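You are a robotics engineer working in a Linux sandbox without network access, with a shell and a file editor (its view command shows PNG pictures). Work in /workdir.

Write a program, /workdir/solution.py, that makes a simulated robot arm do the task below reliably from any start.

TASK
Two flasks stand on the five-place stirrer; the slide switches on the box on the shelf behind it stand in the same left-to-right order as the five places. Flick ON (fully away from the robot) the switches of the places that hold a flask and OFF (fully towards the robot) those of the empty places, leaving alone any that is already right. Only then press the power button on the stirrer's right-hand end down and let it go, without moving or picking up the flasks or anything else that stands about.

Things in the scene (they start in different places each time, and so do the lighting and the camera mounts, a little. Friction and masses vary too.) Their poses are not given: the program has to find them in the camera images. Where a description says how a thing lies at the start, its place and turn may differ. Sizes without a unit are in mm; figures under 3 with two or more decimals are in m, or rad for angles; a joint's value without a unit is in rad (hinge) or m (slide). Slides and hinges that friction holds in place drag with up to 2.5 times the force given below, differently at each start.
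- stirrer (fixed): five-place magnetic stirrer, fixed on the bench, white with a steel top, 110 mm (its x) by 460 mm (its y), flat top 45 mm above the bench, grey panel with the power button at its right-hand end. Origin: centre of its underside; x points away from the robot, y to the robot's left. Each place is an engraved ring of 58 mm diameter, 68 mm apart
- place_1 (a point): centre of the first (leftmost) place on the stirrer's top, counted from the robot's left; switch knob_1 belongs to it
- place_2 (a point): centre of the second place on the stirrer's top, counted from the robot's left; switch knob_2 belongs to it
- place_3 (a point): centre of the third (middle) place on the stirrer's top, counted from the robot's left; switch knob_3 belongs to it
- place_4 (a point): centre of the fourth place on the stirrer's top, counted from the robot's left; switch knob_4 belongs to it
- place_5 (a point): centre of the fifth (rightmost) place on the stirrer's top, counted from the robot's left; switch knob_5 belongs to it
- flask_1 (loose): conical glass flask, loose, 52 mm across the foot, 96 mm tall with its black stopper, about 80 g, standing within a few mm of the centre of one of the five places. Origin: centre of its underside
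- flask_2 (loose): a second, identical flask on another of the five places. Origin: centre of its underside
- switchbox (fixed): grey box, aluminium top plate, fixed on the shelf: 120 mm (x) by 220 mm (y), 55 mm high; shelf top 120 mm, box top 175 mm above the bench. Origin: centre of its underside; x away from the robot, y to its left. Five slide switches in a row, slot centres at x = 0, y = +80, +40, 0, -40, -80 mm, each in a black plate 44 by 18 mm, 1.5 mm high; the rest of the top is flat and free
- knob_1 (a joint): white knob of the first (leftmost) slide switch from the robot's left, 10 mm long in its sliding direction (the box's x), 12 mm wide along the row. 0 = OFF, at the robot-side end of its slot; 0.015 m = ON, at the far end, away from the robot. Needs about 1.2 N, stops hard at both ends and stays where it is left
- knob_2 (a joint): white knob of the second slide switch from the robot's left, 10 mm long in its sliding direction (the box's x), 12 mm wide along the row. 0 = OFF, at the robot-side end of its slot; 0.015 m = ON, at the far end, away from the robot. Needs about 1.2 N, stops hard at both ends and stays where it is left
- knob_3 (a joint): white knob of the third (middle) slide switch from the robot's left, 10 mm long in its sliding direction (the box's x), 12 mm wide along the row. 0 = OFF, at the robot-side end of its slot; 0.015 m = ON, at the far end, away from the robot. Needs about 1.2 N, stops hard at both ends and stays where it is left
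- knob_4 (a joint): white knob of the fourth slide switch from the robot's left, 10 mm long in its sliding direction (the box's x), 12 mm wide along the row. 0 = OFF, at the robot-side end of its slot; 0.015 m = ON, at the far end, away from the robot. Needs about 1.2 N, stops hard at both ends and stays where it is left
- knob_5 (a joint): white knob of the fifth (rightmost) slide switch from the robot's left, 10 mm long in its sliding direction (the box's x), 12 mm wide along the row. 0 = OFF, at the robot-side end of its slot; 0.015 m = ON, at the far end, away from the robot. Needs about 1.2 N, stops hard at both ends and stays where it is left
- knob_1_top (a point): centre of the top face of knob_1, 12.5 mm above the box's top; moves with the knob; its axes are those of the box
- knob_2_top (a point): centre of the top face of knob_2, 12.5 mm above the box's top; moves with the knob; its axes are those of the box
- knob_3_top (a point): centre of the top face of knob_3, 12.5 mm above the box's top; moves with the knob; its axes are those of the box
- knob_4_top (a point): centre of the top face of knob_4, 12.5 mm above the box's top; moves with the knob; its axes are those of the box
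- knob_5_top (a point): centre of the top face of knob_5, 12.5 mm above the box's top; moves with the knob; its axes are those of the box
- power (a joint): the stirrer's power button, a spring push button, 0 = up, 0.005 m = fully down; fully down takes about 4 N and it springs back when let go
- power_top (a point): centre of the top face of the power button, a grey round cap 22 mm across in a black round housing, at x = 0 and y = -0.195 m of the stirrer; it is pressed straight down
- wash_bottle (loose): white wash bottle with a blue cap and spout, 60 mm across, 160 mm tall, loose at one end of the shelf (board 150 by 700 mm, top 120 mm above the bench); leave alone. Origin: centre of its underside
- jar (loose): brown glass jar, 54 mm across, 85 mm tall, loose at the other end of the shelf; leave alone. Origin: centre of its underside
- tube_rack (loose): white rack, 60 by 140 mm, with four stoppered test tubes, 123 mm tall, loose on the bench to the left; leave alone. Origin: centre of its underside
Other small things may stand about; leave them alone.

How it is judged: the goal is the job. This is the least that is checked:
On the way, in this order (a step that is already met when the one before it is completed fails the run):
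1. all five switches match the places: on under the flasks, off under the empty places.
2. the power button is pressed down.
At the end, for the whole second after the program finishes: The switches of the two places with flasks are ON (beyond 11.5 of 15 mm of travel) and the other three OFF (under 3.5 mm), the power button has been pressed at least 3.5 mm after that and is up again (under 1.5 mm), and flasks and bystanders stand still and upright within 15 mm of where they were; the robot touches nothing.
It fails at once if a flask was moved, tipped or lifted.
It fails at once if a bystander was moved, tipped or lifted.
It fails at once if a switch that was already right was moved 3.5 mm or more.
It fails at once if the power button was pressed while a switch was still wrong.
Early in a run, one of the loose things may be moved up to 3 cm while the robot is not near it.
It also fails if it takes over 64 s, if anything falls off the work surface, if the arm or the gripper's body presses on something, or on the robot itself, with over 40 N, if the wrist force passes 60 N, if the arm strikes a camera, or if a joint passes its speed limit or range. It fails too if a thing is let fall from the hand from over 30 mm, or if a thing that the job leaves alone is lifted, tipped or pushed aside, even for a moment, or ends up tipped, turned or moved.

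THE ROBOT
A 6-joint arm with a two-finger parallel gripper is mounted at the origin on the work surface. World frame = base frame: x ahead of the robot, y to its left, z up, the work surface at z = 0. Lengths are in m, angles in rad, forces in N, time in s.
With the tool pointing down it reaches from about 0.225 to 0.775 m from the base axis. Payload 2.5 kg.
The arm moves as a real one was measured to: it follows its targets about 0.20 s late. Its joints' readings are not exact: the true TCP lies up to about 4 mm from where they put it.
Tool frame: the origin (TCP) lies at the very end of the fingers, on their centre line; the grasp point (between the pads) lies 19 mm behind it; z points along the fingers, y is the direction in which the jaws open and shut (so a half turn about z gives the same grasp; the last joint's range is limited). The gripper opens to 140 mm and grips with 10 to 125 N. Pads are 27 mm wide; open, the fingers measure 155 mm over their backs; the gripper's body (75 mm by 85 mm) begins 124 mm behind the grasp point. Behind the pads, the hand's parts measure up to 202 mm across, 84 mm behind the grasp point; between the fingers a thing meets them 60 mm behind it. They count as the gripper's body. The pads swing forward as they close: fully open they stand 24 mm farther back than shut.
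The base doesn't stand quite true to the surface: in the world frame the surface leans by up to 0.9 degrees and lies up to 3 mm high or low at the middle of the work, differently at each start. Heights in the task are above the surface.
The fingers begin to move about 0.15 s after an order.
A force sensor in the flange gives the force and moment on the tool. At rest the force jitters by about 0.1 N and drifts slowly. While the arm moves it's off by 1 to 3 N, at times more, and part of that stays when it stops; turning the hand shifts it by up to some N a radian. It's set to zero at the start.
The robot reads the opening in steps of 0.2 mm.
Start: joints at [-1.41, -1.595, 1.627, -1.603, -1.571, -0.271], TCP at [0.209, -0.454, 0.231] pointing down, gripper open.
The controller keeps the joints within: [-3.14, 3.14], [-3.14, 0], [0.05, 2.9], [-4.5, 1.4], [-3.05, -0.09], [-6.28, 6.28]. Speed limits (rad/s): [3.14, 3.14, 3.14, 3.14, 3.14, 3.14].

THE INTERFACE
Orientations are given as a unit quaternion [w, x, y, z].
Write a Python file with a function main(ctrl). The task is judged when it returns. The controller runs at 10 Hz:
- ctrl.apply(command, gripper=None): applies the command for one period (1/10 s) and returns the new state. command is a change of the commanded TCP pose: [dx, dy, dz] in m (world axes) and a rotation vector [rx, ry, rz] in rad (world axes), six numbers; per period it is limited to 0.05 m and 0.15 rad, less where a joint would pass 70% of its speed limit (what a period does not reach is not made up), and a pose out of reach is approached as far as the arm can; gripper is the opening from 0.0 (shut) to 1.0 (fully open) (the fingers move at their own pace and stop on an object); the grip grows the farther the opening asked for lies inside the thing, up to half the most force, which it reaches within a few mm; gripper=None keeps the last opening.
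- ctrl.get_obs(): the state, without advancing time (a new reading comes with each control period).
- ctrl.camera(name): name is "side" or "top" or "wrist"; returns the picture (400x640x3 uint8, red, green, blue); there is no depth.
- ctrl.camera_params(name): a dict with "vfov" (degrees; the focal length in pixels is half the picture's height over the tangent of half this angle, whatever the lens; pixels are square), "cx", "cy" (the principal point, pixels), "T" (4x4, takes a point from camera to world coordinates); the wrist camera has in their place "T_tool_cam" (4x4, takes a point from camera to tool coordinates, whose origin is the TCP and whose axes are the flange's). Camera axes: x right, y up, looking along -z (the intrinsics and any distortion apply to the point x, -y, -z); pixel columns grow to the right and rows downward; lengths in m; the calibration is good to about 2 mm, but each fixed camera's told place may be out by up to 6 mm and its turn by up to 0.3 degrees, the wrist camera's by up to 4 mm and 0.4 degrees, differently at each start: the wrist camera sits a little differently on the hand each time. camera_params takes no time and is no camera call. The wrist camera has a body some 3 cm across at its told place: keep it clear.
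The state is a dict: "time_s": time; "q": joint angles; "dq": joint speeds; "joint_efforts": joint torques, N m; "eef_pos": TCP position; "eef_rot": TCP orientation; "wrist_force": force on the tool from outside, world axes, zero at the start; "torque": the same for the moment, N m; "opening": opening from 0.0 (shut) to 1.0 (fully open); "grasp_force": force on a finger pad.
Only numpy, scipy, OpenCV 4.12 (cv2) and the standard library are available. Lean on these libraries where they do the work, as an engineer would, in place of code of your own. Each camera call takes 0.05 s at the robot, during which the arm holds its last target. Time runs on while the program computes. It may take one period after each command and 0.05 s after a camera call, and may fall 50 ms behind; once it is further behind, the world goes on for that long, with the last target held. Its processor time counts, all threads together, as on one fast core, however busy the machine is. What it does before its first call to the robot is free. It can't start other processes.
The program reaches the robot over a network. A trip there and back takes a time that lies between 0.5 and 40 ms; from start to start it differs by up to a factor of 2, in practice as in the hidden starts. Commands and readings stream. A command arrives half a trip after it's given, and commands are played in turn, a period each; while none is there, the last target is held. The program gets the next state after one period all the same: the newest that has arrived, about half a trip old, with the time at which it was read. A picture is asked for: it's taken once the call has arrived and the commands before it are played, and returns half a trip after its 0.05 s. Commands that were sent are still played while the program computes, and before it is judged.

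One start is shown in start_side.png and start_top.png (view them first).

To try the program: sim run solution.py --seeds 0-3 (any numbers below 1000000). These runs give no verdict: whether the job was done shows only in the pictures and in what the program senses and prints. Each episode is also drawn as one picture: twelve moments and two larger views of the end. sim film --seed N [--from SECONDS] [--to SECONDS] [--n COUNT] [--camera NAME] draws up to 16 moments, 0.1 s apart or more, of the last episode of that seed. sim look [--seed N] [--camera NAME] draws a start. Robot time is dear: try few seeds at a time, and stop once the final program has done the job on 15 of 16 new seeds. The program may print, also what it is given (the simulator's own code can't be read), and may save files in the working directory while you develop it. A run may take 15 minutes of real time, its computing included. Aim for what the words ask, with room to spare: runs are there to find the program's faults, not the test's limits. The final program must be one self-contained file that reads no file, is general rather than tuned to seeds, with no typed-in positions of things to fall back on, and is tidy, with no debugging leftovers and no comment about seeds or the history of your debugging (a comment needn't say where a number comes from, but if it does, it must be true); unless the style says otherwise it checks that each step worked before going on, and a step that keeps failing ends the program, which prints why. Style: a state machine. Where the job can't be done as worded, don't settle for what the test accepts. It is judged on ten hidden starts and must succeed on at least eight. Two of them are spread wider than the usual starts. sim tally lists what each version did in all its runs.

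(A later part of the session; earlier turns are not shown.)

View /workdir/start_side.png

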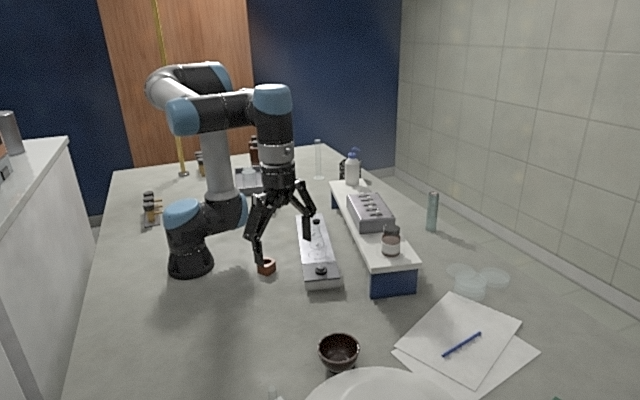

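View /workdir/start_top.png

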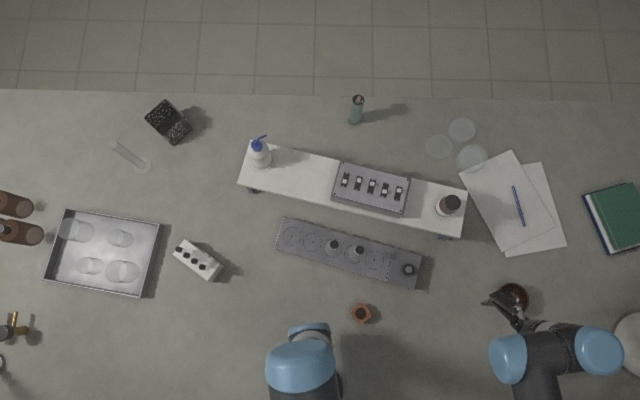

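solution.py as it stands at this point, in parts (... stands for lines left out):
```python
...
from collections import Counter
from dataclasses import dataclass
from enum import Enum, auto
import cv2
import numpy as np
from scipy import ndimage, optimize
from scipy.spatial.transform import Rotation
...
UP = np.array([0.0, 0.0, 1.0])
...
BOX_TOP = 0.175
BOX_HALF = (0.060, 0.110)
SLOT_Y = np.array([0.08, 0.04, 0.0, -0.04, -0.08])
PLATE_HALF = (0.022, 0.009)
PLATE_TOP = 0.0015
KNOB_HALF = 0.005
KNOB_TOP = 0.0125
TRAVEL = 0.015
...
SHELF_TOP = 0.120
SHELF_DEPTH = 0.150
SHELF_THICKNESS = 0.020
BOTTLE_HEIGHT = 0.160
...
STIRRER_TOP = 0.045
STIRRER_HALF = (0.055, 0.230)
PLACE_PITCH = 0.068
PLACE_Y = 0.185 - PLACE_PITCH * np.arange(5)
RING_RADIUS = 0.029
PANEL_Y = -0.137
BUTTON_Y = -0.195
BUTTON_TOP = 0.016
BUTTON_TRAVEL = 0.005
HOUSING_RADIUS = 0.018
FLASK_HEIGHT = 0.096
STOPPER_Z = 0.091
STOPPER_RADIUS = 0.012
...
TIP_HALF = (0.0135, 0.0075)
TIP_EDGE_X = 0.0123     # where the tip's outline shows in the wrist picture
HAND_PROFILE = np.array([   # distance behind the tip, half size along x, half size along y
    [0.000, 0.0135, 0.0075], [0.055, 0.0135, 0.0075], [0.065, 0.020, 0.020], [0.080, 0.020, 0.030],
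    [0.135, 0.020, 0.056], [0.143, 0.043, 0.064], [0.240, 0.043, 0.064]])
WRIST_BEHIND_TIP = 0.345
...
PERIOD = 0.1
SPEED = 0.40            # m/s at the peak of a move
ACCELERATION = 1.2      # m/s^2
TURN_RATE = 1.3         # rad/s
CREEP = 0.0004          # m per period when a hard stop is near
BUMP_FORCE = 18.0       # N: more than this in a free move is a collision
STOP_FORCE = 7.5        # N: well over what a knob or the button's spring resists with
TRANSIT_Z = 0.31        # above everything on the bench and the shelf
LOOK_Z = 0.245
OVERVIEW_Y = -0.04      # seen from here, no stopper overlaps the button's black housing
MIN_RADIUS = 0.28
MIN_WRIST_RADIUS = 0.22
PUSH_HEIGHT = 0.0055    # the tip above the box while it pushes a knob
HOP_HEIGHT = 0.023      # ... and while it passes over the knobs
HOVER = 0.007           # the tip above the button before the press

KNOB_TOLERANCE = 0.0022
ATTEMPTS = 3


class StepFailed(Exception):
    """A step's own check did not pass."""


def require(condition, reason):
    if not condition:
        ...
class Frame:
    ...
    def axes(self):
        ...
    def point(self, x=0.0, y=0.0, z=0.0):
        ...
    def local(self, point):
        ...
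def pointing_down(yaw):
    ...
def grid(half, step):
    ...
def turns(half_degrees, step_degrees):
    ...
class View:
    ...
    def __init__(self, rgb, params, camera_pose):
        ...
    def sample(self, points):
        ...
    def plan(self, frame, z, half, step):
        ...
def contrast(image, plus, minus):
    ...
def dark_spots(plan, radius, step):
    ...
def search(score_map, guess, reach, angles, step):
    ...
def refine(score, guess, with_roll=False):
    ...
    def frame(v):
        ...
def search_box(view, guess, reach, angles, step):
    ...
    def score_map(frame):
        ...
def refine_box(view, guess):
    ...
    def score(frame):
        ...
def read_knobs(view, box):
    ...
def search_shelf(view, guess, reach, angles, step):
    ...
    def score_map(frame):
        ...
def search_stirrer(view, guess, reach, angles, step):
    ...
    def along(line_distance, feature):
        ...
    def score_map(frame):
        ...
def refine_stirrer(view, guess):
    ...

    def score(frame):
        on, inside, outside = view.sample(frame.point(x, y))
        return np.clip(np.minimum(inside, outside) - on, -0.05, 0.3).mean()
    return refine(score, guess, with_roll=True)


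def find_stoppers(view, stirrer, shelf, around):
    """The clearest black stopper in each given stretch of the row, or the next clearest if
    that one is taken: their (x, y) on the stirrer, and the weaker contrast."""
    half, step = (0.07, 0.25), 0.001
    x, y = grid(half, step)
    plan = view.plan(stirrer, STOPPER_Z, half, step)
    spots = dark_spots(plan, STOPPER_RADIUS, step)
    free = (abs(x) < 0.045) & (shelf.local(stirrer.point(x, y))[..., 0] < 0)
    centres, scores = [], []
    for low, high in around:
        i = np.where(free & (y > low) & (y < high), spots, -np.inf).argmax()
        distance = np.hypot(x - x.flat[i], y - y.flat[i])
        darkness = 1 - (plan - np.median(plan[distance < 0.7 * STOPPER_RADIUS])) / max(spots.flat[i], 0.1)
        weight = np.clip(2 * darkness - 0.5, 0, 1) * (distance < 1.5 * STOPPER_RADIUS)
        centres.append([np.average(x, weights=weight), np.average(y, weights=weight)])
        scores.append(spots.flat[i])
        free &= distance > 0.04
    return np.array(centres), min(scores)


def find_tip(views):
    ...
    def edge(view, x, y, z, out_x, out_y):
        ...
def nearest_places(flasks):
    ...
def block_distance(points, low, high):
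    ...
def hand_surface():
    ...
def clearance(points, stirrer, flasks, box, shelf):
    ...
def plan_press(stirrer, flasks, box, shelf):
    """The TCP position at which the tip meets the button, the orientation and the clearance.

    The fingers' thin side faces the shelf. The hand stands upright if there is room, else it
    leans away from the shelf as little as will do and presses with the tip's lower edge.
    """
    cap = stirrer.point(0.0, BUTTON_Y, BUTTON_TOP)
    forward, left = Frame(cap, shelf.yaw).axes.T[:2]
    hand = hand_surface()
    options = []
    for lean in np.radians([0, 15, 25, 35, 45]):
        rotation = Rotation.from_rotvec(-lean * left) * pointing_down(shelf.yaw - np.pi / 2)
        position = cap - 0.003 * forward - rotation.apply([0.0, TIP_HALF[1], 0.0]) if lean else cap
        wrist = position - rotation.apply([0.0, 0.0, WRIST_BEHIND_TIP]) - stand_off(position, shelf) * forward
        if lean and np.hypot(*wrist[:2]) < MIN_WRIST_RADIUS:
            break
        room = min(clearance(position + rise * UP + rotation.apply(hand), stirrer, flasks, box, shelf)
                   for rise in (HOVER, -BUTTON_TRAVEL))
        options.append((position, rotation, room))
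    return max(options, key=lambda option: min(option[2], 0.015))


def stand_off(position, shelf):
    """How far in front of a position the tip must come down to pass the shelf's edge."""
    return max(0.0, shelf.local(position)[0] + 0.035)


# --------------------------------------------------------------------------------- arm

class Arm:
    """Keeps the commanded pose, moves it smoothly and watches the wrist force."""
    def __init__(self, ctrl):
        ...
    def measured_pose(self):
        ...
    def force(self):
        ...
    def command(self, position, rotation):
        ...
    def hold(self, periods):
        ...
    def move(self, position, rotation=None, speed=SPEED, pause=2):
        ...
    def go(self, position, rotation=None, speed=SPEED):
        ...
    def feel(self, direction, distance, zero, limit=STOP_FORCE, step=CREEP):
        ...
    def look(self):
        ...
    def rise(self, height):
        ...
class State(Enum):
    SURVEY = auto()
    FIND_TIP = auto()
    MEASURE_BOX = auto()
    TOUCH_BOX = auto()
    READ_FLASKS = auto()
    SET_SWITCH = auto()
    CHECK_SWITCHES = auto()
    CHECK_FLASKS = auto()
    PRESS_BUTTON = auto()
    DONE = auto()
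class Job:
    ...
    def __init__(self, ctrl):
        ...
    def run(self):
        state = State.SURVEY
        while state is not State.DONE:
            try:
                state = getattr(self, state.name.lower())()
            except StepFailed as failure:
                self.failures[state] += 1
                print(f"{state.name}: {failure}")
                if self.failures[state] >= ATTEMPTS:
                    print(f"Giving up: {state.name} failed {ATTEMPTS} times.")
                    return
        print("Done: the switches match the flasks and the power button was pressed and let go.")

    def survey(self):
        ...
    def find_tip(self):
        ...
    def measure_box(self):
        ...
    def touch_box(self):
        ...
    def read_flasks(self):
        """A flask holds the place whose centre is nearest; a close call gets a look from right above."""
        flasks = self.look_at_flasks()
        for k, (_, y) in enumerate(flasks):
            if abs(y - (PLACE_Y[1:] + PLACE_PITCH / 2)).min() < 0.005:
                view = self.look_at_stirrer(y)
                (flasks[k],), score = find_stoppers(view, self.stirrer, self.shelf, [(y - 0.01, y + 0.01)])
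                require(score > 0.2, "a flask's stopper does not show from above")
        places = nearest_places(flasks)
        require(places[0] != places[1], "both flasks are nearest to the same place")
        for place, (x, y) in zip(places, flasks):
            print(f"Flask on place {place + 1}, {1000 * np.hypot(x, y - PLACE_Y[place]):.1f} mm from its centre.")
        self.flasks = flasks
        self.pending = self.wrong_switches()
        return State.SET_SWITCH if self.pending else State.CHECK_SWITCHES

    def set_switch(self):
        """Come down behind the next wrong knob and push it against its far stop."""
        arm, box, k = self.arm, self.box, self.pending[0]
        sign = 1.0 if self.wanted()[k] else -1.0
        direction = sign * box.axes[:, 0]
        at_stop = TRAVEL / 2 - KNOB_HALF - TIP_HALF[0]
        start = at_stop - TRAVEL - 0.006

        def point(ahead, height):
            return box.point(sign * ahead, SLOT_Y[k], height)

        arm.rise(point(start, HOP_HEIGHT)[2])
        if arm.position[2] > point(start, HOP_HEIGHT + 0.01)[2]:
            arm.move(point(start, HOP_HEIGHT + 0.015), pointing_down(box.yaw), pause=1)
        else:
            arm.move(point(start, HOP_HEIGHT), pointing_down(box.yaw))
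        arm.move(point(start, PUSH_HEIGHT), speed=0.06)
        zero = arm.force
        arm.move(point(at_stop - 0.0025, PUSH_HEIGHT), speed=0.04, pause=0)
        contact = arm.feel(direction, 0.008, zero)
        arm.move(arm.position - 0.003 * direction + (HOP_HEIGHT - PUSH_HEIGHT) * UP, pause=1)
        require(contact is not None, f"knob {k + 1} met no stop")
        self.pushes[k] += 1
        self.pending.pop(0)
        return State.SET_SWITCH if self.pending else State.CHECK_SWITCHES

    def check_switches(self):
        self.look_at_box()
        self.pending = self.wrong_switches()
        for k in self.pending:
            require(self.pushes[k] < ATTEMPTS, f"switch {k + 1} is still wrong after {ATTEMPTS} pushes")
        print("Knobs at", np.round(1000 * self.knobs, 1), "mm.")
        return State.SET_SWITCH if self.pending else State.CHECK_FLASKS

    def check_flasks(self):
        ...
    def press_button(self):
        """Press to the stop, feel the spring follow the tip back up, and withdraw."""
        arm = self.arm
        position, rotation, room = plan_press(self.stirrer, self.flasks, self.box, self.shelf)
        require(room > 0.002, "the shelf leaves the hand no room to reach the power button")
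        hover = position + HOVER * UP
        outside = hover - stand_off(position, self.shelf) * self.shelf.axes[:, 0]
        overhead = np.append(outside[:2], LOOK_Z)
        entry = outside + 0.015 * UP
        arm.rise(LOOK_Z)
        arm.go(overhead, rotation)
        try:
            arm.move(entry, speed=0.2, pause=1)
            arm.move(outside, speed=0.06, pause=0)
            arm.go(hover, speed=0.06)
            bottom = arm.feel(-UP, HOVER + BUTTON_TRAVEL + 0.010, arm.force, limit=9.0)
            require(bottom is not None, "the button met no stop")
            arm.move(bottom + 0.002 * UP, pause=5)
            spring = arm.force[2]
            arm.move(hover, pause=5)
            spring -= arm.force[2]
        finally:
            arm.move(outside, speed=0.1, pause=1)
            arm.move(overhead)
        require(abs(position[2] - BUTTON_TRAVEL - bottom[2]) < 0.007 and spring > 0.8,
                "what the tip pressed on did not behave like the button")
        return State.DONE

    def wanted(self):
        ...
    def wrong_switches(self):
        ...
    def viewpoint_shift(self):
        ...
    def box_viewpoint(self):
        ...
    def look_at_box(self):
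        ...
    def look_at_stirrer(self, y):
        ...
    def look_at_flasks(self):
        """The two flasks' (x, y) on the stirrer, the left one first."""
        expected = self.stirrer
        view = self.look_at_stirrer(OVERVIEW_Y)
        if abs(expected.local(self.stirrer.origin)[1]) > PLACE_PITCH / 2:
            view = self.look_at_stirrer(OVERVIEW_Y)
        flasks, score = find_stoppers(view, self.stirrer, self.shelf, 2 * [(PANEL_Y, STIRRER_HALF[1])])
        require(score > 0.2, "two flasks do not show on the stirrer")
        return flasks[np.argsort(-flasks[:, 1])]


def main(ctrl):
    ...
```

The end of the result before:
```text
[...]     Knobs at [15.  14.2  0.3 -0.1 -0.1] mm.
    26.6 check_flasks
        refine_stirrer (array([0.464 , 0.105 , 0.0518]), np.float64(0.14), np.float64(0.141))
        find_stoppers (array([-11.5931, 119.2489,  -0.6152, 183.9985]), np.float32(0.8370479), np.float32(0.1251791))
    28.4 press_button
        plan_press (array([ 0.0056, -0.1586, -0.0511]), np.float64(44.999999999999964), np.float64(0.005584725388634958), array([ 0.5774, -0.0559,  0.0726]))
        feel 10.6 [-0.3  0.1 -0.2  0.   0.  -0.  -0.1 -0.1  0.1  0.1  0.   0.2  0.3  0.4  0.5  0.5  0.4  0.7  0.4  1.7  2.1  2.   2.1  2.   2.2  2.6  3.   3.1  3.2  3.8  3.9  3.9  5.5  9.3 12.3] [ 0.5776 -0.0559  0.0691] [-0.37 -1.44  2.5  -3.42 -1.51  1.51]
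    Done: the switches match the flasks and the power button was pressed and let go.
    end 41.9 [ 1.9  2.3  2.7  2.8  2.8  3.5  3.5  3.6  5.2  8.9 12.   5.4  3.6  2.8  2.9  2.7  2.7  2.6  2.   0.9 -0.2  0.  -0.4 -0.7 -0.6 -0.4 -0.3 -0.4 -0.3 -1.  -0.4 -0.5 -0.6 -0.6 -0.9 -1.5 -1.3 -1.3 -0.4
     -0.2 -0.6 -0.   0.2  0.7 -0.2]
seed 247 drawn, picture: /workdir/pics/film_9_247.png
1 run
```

```bash
cd /workdir; sim film --seed 247 --from 30 --to 41 --n 12 --camera side; sim tally
```

View /workdir/pics/film_9_247.png

```text
picture: /workdir/pics/part_0_247.png
version 1, p0.py: 1 runs, on seeds 0; peak wrist force 0 N, highest fall 0 mm, largest shift of a thing to be left alone 0 mm
version 2, p1.py: 3 runs, on seeds 0-2; peak wrist force 1 N, highest fall 0 mm, largest shift of a thing to be left alone 0 mm
version 3, p2.py: 2 runs, on seeds 3,5; peak wrist force 37 N, highest fall 0 mm, largest shift of a thing to be left alone 0 mm
version 4, dbg.py: 3 runs, on seeds 2,106,247; peak wrist force 18 N, highest fall 0 mm, largest shift of a thing to be left alone 0 mm
The program as it stands hasn't run.
```

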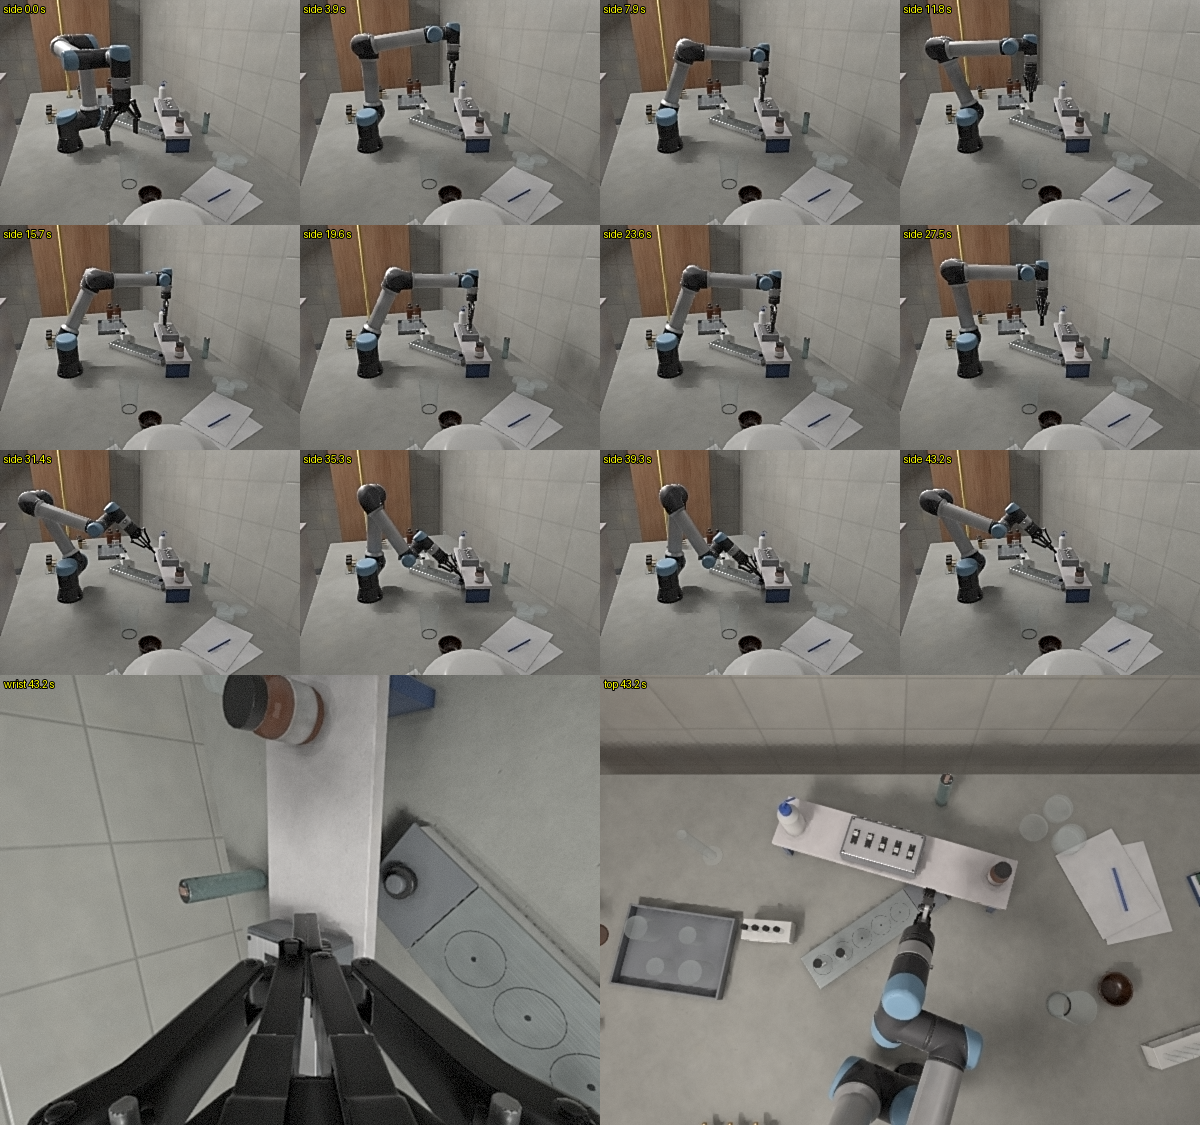

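```bash
cd /workdir; python3 - <<'E'
s=open('solution.py').read()
def rep(a,b):
    global s
    assert s.count(a)==1,a
    s=s.replace(a,b)
rep("MIN_RADIUS = 0.28\nMIN_WRIST_RADIUS = 0.22\n","MIN_RADIUS = 0.28       # of the tip from the base axis, for looking\nMIN_WRIST_RADIUS = 0.25  # keeps the wrist off the base when the hand leans\n")
rep("ATTEMPTS = 3\n","ATTEMPTS = 3\nTIME_LIMIT = 64.0\n")
rep('''        wrist = position - rotation.apply([0.0, 0.0, WRIST_BEHIND_TIP]) - stand_off(position, shelf) * forward
        if lean and np.hypot(*wrist[:2]) < MIN_WRIST_RADIUS:
            break
        room = min(clearance(position + rise * UP + rotation.apply(hand), stirrer, flasks, box, shelf)
                   for rise in (HOVER, -BUTTON_TRAVEL))
''','''        outside = clear_of_shelf(position + HOVER * UP, shelf)
        wrist = outside - rotation.apply([0.0, 0.0, WRIST_BEHIND_TIP])
        if lean and np.hypot(*wrist[:2]) < MIN_WRIST_RADIUS:
            break
        room = min(clearance(tip + rotation.apply(hand), stirrer, flasks, box, shelf)
                   for tip in (outside, position + HOVER * UP, position - BUTTON_TRAVEL * UP))
''')
rep('''def stand_off(position, shelf):
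    """How far in front of a position the tip must come down to pass the shelf's edge."""
    return max(0.0, shelf.local(position)[0] + 0.035)
''','''def clear_of_shelf(position, shelf):
    """The nearest point at which the tip can come down past the shelf and the box's corners."""
    return position - max(0.0, shelf.local(position)[0] + 0.05) * shelf.axes[:, 0]
''')
rep("outside = hover - stand_off(position, self.shelf) * self.shelf.axes[:, 0]","outside = clear_of_shelf(hover, self.shelf)")
rep("        entry = outside + 0.015 * UP\n","")
rep("arm.move(entry, speed=0.2, pause=1)","arm.move(outside + 0.015 * UP, speed=0.2, pause=0)")
rep('''            arm.move(outside, speed=0.1, pause=1)
''','''            arm.rise(hover[2])
            arm.move(np.append(outside[:2], arm.position[2]), speed=0.1, pause=1)
''')
rep('''        arm.rise(point(start, HOP_HEIGHT)[2])
        if arm.position[2] > point(start, HOP_HEIGHT + 0.01)[2]:
            arm.move(point(start, HOP_HEIGHT + 0.015), pointing_down(box.yaw), pause=1)
        else:
            arm.move(point(start, HOP_HEIGHT), pointing_down(box.yaw))
''','''        arm.rise(point(start, HOP_HEIGHT)[2])
        arm.move(point(start, HOP_HEIGHT), pointing_down(box.yaw))
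''')
rep('''        self.pending = self.wrong_switches()
        return State.SET_SWITCH if self.pending else State.CHECK_SWITCHES

    def set_switch''','''        self.pending = self.wrong_switches()
        self.arm.move(self.box_viewpoint(), pointing_down(self.box.yaw), pause=0)
        return State.SET_SWITCH if self.pending else State.CHECK_SWITCHES

    def set_switch''')
rep('''        while state is not State.DONE:
''','''        while state is not State.DONE:
            if self.arm.obs["time_s"] > TIME_LIMIT:
                print(f"Giving up: out of time before {state.name}.")
                return
''')
rep('''    """The clearest black stopper in each given stretch of the row, or the next clearest if
    that one is taken: their (x, y) on the stirrer, and the weaker contrast."""''','''    """A different black stopper in each (low, high) stretch of the stirrer's y: their (x, y)
    on the stirrer, and the weakest of their contrasts."""''')
s=s.replace("shelf, around):","shelf, stretches):").replace("for low, high in around:","for low, high in stretches:")
s=s.replace('require(score > 0.2, "two flasks','require(score > 0.27, "two flasks').replace('require(score > 0.2, "a flask','require(score > 0.27, "a flask')
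open('solution.py','w').write(s)
E
cat solution.py dbg_tail.py > dbg.py; sim run dbg.py --seeds 144,306,150,480,105,145 | cut -c1-230
```

```text
seed 144: ran (46.08 s, 2.37 s of it while the program computed)
  peaks (forces smoothed over 0.04 s; joint_speed as a share of its limit): {'wrist_N': 19.8, 'joint_speed': 0.34}
  printed:
    0.0 survey
    0.0 find_tip
        find_tip (array([ 0.0028, -0.001 ,  0.    ]), np.float32(0.43480387))
    6.0 measure_box
        refine_box (array([0.6091, 0.0591, 0.176 ]), np.float64(0.58))
        read_knobs (array([0.0005, 0.0147, 0.0138, 0.0004, 0.0142]), array([0.8175, 0.606 , 0.6736, 0.6268, 0.6641], dtype=float32))
    6.6 touch_box
        feel 3.3 [-0.  -0.3 -0.   0.  -0.   0.   0.  -0.2  0.3  0.3  0.3  5.8 11.1] [0.5695 0.0836 0.1807] [-0.09 -1.4   1.55 -1.72 -1.57  0.02]
    9.3 read_flasks
        refine_stirrer (array([ 0.4266, -0.0824,  0.0505]), np.float64(0.21), np.float64(0.119))
        find_stoppers (array([ 10.5522,   6.9888,  -9.2203, 177.3964]), np.float32(0.7909555), np.float32(0.28740978))
    Flask on place 1, 12.0 mm from its centre.
    Flask on place 4, 28.0 mm from its centre.
    12.7 set_switch
        feel 3.4 [ 0.9  0.8  2.6  2.2  2.3  2.3  2.3  2.   2.3  2.2  1.9  2.4  2.7  2.2  5.5  8.2 10.9] [0.6077 0.1398 0.1863] [ 0.01 -1.29  1.39 -1.67 -1.57  0.12]
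    16.7 set_switch
        feel 2.2 [ 0.4  1.9  2.3  1.9  2.1  2.   2.   2.1  1.9  2.   1.8  4.   6.9 10.1 12.3] [0.6246 0.0976 0.1862] [-0.06 -1.27  1.37 -1.67 -1.57  0.05]
    20.4 set_switch
        feel 2.1 [ 0.5  2.3  2.1  2.2  1.8  2.   2.1  1.7  2.   2.3  2.5  4.6  7.6 10.5] [0.6205 0.0579 0.1863] [-0.12 -1.29  1.4  -1.68 -1.57 -0.01]
    23.9 set_switch
        feel 3.6 [ 0.8  0.3  3.1  3.2  3.2  3.3  3.4  3.3  3.3  3.6  3.4  3.6  3.6  3.3  3.6  7.  10.3 12.6] [0.5949 0.0204 0.1863] [-0.19 -1.35  1.48 -1.69 -1.57 -0.08]
    27.9 set_switch
        feel 2.0 [ 0.4  1.6  1.5  1.5  1.4  1.2  1.1  1.   1.2  1.   2.1  5.1  8.2 10.6] [ 0.6118 -0.0216  0.1863] [-0.26 -1.32  1.43 -1.69 -1.57 -0.15]
    31.5 check_switches
        refine_box (array([0.6089, 0.0592, 0.1803]), np.float64(0.58))
        read_knobs (array([ 0.0148, -0.0003, -0.0003,  0.0148, -0.0003]), array([0.8061, 0.6126, 0.57  , 0.6824, 0.6393], dtype=float32))
    Knobs at [14.8 -0.3 -0.3 14.8 -0.3] mm.
    32.9 check_flasks
        refine_stirrer (array([ 0.4266, -0.0823,  0.0505]), np.float64(0.19), np.float64(0.12))
        find_stoppers (array([ 10.447 ,   6.921 ,  -9.2387, 177.3497]), np.float32(0.7730664), np.float32(0.2883669))
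    34.8 press_button
        plan_press (array([-0.1461, -0.3404, -0.0598]), np.float64(0.0), np.float64(0.08711084881091614), array([ 0.3959, -0.2749,  0.0659]))
        feel 9.4 [ 0.5  0.   0.4  0.   0.3  0.5  0.4  0.4  0.1  0.5  0.4  0.5  0.2  0.7  0.9  0.9  2.1  1.9  2.1  2.3  2.7  2.5  2.8  3.   3.3  3.6  3.6  3.8  4.3  8.6 14.9 19.5] [ 0.396  -0.275   0.0635] [-0.89 -1.54  2.01 -2.05 
    Done: the switches match the flasks and the power button was pressed and let go.
    end 44.8 [ 0.6  0.6  1.9  1.7  1.8  2.   2.4  2.2  2.5  2.7  3.   3.3  3.3  3.5  4.   8.3 14.6 19.3  7.8  3.8  3.2  2.7  3.   2.8  2.4  1.6  0.2  0.2  0.4 -0.   0.   0.2  0.1 -0.2 -0.8 -1.2 -1.4 -0.3 -0.8
      0.7  0.6  0.4  0.4  0.4  0.1]
seed 306: ran (53.38 s, 1.88 s of it while the program computed)
  peaks (forces smoothed over 0.04 s; joint_speed as a share of its limit): {'wrist_N': 20.92, 'joint_speed': 0.39}
  printed:
    0.0 survey
    0.0 find_tip
        find_tip (array([-0.0006,  0.0014,  0.    ]), np.float32(0.3345015))
    5.6 measure_box
        refine_box (array([0.6569, 0.0292, 0.1775]), np.float64(0.71))
        read_knobs (array([ 0.0006,  0.015 ,  0.0142, -0.0002,  0.0146]), array([0.8571, 1.0718, 0.9907, 1.1266, 1.0843], dtype=float32))
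    6.0 touch_box
        feel 5.4 [-0.1 -0.   0.1  0.   0.3  0.2  0.2  0.3  0.1  0.1  0.4  0.3  0.4  0.2  2.2  9.3 14.8] [0.6133 0.0452 0.1801] [-0.15 -1.31  1.43 -1.7  -1.57 -0.24]
    9.2 read_flasks
        refine_stirrer (array([0.4623, 0.0211, 0.0519]), np.float64(0.33), np.float64(0.145))
        find_stoppers (array([  10.1529,  119.9046,    2.7333, -123.0455]), np.float32(0.7837316), np.float32(0.30782634))
    Flask on place 2, 10.6 mm from its centre.
    Flask on place 5, 36.1 mm from its centre.
    12.4 set_switch
        feel 2.4 [ 0.4  3.7  3.6  3.4  3.5  3.4  3.5  3.4  3.4  3.4  3.   3.2  5.2  8.1 10.7] [0.668  0.0302 0.1857] [-0.16 -1.18  1.24 -1.64 -1.57 -0.25]
    16.3 check_switches
        refine_box (array([0.6569, 0.0292, 0.1799]), np.float64(0.7))
        read_knobs (array([ 0.0002,  0.0147, -0.0003,  0.0001,  0.015 ]), array([0.9028, 0.8684, 0.984 , 0.9998, 1.0155], dtype=float32))
    Knobs at [ 0.2 14.7 -0.3  0.1 15. ] mm.
    17.6 check_flasks
        refine_stirrer (array([0.4623, 0.0211, 0.0521]), np.float64(0.23), np.float64(0.146))
        find_stoppers (array([  10.2529,  119.6958,    2.627 , -123.1171]), np.float32(0.79579544), np.float32(0.27758735))
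    19.4 press_button
        plan_press (array([-0.014 , -0.174 , -0.0546]), np.float64(24.999999999999957), np.float64(0.016894376830952837), array([ 0.5597, -0.1504,  0.0705]))
        feel 11.3 [ 0.2 -0.2  0.3  0.   0.1  0.1  0.2  0.   0.1  0.1  0.4  0.3  0.2  0.5  0.8  0.3  0.4  0.6  0.5  0.4  1.1  1.4  1.6  1.9  2.1  2.5  2.5  3.   3.3  3.6  3.5  3.7  3.9  4.3  8.5 13.  17.6] [ 0.56   -0.1504  0.0662]
    PRESS_BUTTON: the hand ran into something
    30.6 press_button
        plan_press (array([-0.014 , -0.174 , -0.0546]), np.float64(24.999999999999957), np.float64(0.016894376830952837), array([ 0.5597, -0.1504,  0.0705]))
        feel 11.3 [-0.2 -0.1 -0.2  0.  -0.1 -0.  -0.  -0.3  0.   0.3  0.5 -0.2 -0.3 -0.1 -0.2  0.2  0.  -0.2  0.2  0.1  1.2  1.6  1.7  2.   2.1  2.   2.5  2.6  3.   3.   3.4  3.6  3.9  3.9  8.3 12.9 17.2] [ 0.5599 -0.1504  0.0662]
    PRESS_BUTTON: the hand ran into something
    42.1 press_button
        plan_press (array([-0.014 , -0.174 , -0.0546]), np.float64(24.999999999999957), np.float64(0.016894376830952837), array([ 0.5597, -0.1504,  0.0705]))
        feel 11.3 [-0.  -0.1  0.2  0.  -0.2 -0.1 -0.2 -0.3 -0.1 -0.2 -0.4 -0.3 -0.3 -0.1  0.1 -0.2 -0.1 -0.1  0.1 -0.3  1.   1.   1.3  1.5  1.6  1.9  2.5  2.4  2.9  3.2  2.8  3.8  3.7  3.8  8.1 12.8 17. ] [ 0.56   -0.1504  0.0662]
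    Done: the switches match the flasks and the power button was pressed and let go.
    end 52.0 [ 2.7  3.3  3.3  3.8  4.   3.7  4.6  4.6  4.6  9.  13.6 17.9 11.3  4.5  3.8  3.7  3.6  3.4  3.4  2.9  1.8  0.6  0.8  0.3  0.3  0.5  0.2  0.4  0.5  0.4  0.6  1.   0.2  0.5  0.2 -0.7 -0.5 -0.6  0.
      0.5  0.4  0.8  1.5  1.4  1.1]
seed 150: ran (27.21 s, 1.9 s of it while the program computed)
  peaks (forces smoothed over 0.04 s; joint_speed as a share of its limit): {'wrist_N': 10.19, 'joint_speed': 0.28}
  printed:
    0.0 survey
    0.0 find_tip
        find_tip (array([-0.0066,  0.0006,  0.    ]), np.float32(0.22925812))
    5.2 measure_box
        refine_box (array([ 0.574 , -0.0835,  0.1765]), np.float64(0.68))
        read_knobs (array([0.0004, 0.0136, 0.0147, 0.0006, 0.0142]), array([0.8984, 0.7114, 0.7714, 0.808 , 0.7917], dtype=float32))
    6.0 touch_box
        feel 5.2 [-0.4 -0.3 -0.2  0.  -0.3 -0.3 -0.2 -0.2 -0.3 -0.1 -0.4  0.1  0.2 -0.   5.3 10.6] [ 0.5367 -0.0558  0.1793] [-0.35 -1.49  1.65 -1.73 -1.57 -0.16]
    9.1 read_flasks
        refine_stirrer (array([0.4033, 0.1291, 0.0484]), np.float64(-0.71), np.float64(0.129))
        find_stoppers (array([ 11.0421, -44.7693,   0.0469,  49.9995]), np.float32(0.63624525), np.float32(0.20423025))
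    Flask on place 3, 1.0 mm from its centre.
    Flask on place 4, 28.0 mm from its centre.
    12.3 set_switch
        feel None [0.  0.3 0.2 0.1 1.9 1.6 2.1 2.2 2.1 2.1 2.1 1.9 1.9 1.8 2.2 2.2 2.1 2.1 1.9 2.  2.  2.1 2.  1.9] None [-0.31 -1.37  1.5  -1.7  -1.57 -0.11]
    SET_SWITCH: knob 2 met no stop
    17.1 set_switch
        feel None [ 0.5  0.4  0.2 -0.   0.3  0.3  0.1 -0.   0.  -0.1 -0.  -0.3 -0.3 -0.2  0.  -0.  -0.   0.  -0.1 -0.3 -0.3 -0.1 -0.  -0.2] None [-0.31 -1.37  1.5  -1.7  -1.57 -0.11]
    SET_SWITCH: knob 2 met no stop
    21.5 set_switch
        feel None [-0.1 -0.5 -0.5  0.  -0.3  0.2 -0.3 -0.1 -0.2 -0.2 -0.1 -0.5 -0.3 -0.5 -0.2 -0.  -0.1 -0.   0.1 -0.2 -0.1  0.2  0.1 -0. ] None [-0.31 -1.37  1.5  -1.7  -1.57 -0.11]
    SET_SWITCH: knob 2 met no stop
    Giving up: SET_SWITCH failed 3 times.
    end 25.9 [ 0.1  0.1  0.1  0.6  0.1 -0.1 -0.  -0.1  0.3  0.7  0.6 -0.3 -0.5  0.   0.4  0.3  0.4  0.   0.3  0.1 -0.1  0.5  0.1 -0.2 -0.3 -0.2 -0.1 -0.2 -0.1  0.1 -0.1  0.2 -0.1 -0.2 -0.   0.1 -0.  -0.   0.2
     -0.1  0.1 -1.7 -1.3 -0.4 -0. ]
seed 480: ran (21.49 s, 1.48 s of it while the program computed)
  peaks (forces smoothed over 0.04 s; joint_speed as a share of its limit): {'wrist_N': 32.06, 'joint_speed': 0.27}
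  printed:
    0.0 survey
    0.0 find_tip
        find_tip (array([-0.006,  0.001,  0.   ]), np.float32(0.26010692))
    5.5 measure_box
        refine_box (array([0.7145, 0.0007, 0.177 ]), np.float64(0.59))
        read_knobs (array([-0.0003,  0.0143,  0.0146,  0.0001,  0.0138]), array([0.919 , 0.7211, 0.969 , 0.9341, 0.8547], dtype=float32))
    6.2 touch_box
        feel 4.9 [-0.1 -0.1 -0.2  0.  -0.2  0.1 -0.1  0.2  0.2  0.   0.6  0.6 -0.   3.4  8.1 11.6] [0.6723 0.0203 0.1801] [-0.17 -1.16  1.24 -1.65 -1.57 -0.18]
    9.2 read_flasks
        refine_stirrer (array([ 0.535 , -0.0325,  0.0505]), np.float64(0.82), np.float64(0.136))
        find_stoppers (array([  8.1424,  69.9924,   5.6782, 183.1655]), np.float32(0.8283757), np.float32(0.34682876))
    Flask on place 1, 6.0 mm from its centre.
    Flask on place 3, 22.5 mm from its centre.
    12.4 set_switch
    SET_SWITCH: the hand ran into something
    14.2 set_switch
        feel -3.7 [ 1.8  2.   1.4  1.4 22.8 30.2] [0.6965 0.0805 0.1857] [-0.08 -1.08  1.11 -1.59 -1.57 -0.09]
    SET_SWITCH: the hand ran into something
    17.0 set_switch
        feel -3.7 [ 0.7  0.3  0.6  0.4 22.2 30. ] [0.6965 0.0805 0.1855] [-0.08 -1.08  1.11 -1.59 -1.57 -0.09]
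    SET_SWITCH: the hand ran into something
    Giving up: SET_SWITCH failed 3 times.
    end 20.2 [ 2.   1.8  2.2  2.3  2.2 12.2 15.2  6.1 -1.6  1.   0.4  0.1  3.7  5.2 -2.  -2.  -1.6  0.3 -0.2 -0.  -0.1  0.6  0.3  0.3  0.2  0.7  0.5 -0.3  0.  -0.2  0.1  0.   0.8  0.3  0.5  0.2  0.1 10.4 13.4
      5.2 -1.4  0.6  0.5 -0.   3.4]
seed 105: ran (25.13 s, 2.14 s of it while the program computed)
  peaks (forces smoothed over 0.04 s; joint_speed as a share of its limit): {'wrist_N': 32.92, 'joint_speed': 0.28}
  printed:
    0.0 survey
    0.0 find_tip
        find_tip (array([-0.0064,  0.004 ,  0.    ]), np.float32(0.12918775))
    5.6 measure_box
        refine_box (array([ 0.6319, -0.0191,  0.1794]), np.float64(0.68))
        read_knobs (array([0.0008, 0.0143, 0.0145, 0.0006, 0.0144]), array([0.9249, 0.9334, 1.0885, 1.1149, 1.0538], dtype=float32))
    6.3 touch_box
        feel 7.5 [-0.1  0.2 -0.1  0.  -0.   0.2  0.2  0.1  0.1 -0.1 -0.3  0.  -0.2  0.1  0.2  0.1  0.4  0.5  5.7 12.5] [0.5901 0.0011 0.1799] [-0.23 -1.37  1.51 -1.71 -1.57 -0.22]
    9.8 read_flasks
        refine_stirrer (array([0.5374, 0.0508, 0.0519]), np.float64(0.12), np.float64(0.121))
        find_stoppers (array([ -5.4541,  83.3585,  -1.4196, 186.7685]), np.float32(0.66776866), np.float32(0.21086651))
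        refine_stirrer (array([0.5381, 0.0519, 0.0515]), np.float64(0.1), np.float64(0.119))
        find_stoppers (array([-5.313 , 81.9119]), np.float32(0.7515477), np.float32(0.21386261))
    Flask on place 1, 2.3 mm from its centre.
    Flask on place 3, 33.3 mm from its centre.
    14.3 set_switch
        feel -3.7 [ 1.5  1.6  1.4  1.1 20.2 29.5] [0.6152 0.0609 0.1854] [-0.12 -1.29  1.4  -1.67 -1.57 -0.11]
    SET_SWITCH: the hand ran into something
    17.4 set_switch
        feel -3.7 [ 0.3  0.5  0.4  0.1 20.  29.6] [0.6152 0.061  0.1853] [-0.12 -1.29  1.4  -1.67 -1.57 -0.11]
    SET_SWITCH: the hand ran into something
    20.6 set_switch
        feel -3.7 [ 0.3  0.4  0.6  0.3 20.2 29.8] [0.6152 0.061  0.1853] [-0.12 -1.29  1.4  -1.67 -1.57 -0.11]
    SET_SWITCH: the hand ran into something
    Giving up: SET_SWITCH failed 3 times.
    end 23.8 [ 0.1 -0.6  0.  -0.4 -0.1 11.  15.7  9.5 -2.5  0.2  0.9 -0.1  3.   4.7 -2.9 -2.9 -2.5 -0.  -0.1 -0.3  0.5  0.5 -0.2 -0.   0.4  0.3 -0.1  0.4  0.4  0.2  0.4  0.4  0.   0.3  0.   0.5  0.2 11.4 15.6
      9.3 -1.9 -0.1  0.5 -0.2  3.3]
seed 145: ran (18.33 s, 1.43 s of it while the program computed)
  peaks (forces smoothed over 0.04 s; joint_speed as a share of its limit): {'wrist_N': 26.38, 'joint_speed': 0.29}
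  printed:
    0.0 survey
    0.0 find_tip
        find_tip (array([-0.0028,  0.0004,  0.    ]), np.float32(0.36634862))
    5.3 measure_box
        refine_box (array([0.5611, 0.0004, 0.1789]), np.float64(0.79))
        read_knobs (array([0.0004, 0.0145, 0.0148, 0.0007, 0.0149]), array([1.0413, 0.9657, 1.1052, 0.8244, 0.9124], dtype=float32))
    5.9 touch_box
        feel 10.3 [ 0.1  0.1  0.   0.   0.2  0.3  0.2  0.3 -0.1 -0.4 -0.   0.2  0.1  0.1 -0.2  0.2  0.3  0.2  0.1  0.4  0.4 -0.1 -0.1  9.7 16.8] [0.5201 0.0224 0.1766] [-0.22 -1.53  1.7  -1.74 -1.57 -0.17]
    TOUCH_BOX: the hand ran into something
    10.2 touch_box
        feel 10.3 [ 0.1  0.5  0.2  0.  -0.1  0.2 -0.1  0.5  0.2  0.1  0.2  0.6  0.5  0.4  0.7  0.5  0.3  0.2  0.5  0.9  0.7  0.8  0.5 10.  17.1] [0.5201 0.0224 0.1766] [-0.22 -1.53  1.7  -1.74 -1.57 -0.17]
    TOUCH_BOX: the hand ran into something
    13.6 touch_box
        feel 10.3 [ 0.3  0.1 -0.1  0.  -0.1 -0.1 -0.1  0.2  0.1  0.4  0.3  0.2  0.3  0.3  0.3  0.6 -0.2  0.2  0.1  0.2  0.1  0.3  0.2  9.5 16.7] [0.5201 0.0224 0.1766] [-0.22 -1.53  1.7  -1.74 -1.57 -0.17]
    TOUCH_BOX: the hand ran into something
    Giving up: TOUCH_BOX failed 3 times.
    end 17.0 [ 0.2  0.3 -0.   9.5 16.6  4.3 -0.5 -0.1  0.3 -0.5 11.7 18.5  2.4 -0.5  0.2 -0.  -0.2 -0.1 -0.2 -0.2 -0.2  0.1 -0.   0.3  0.2  0.1  0.1  0.2  0.2  0.4 -0.3  0.1  0.   0.1  0.   0.2  0.1  9.4 16.6
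      4.2 -0.9  0.2  0.7 -0.6 12.2]
seed 105 drawn, picture: /workdir/pics/film_15_105.png
seed 144 drawn, picture: /workdir/pics/film_15_144.png
seed 145 drawn, picture: /workdir/pics/film_15_145.png
seed 150 drawn, picture: /workdir/pics/film_15_150.png
seed 306 drawn, picture: /workdir/pics/film_15_306.png
seed 480 drawn, picture: /workdir/pics/film_15_480.png
6 run
```

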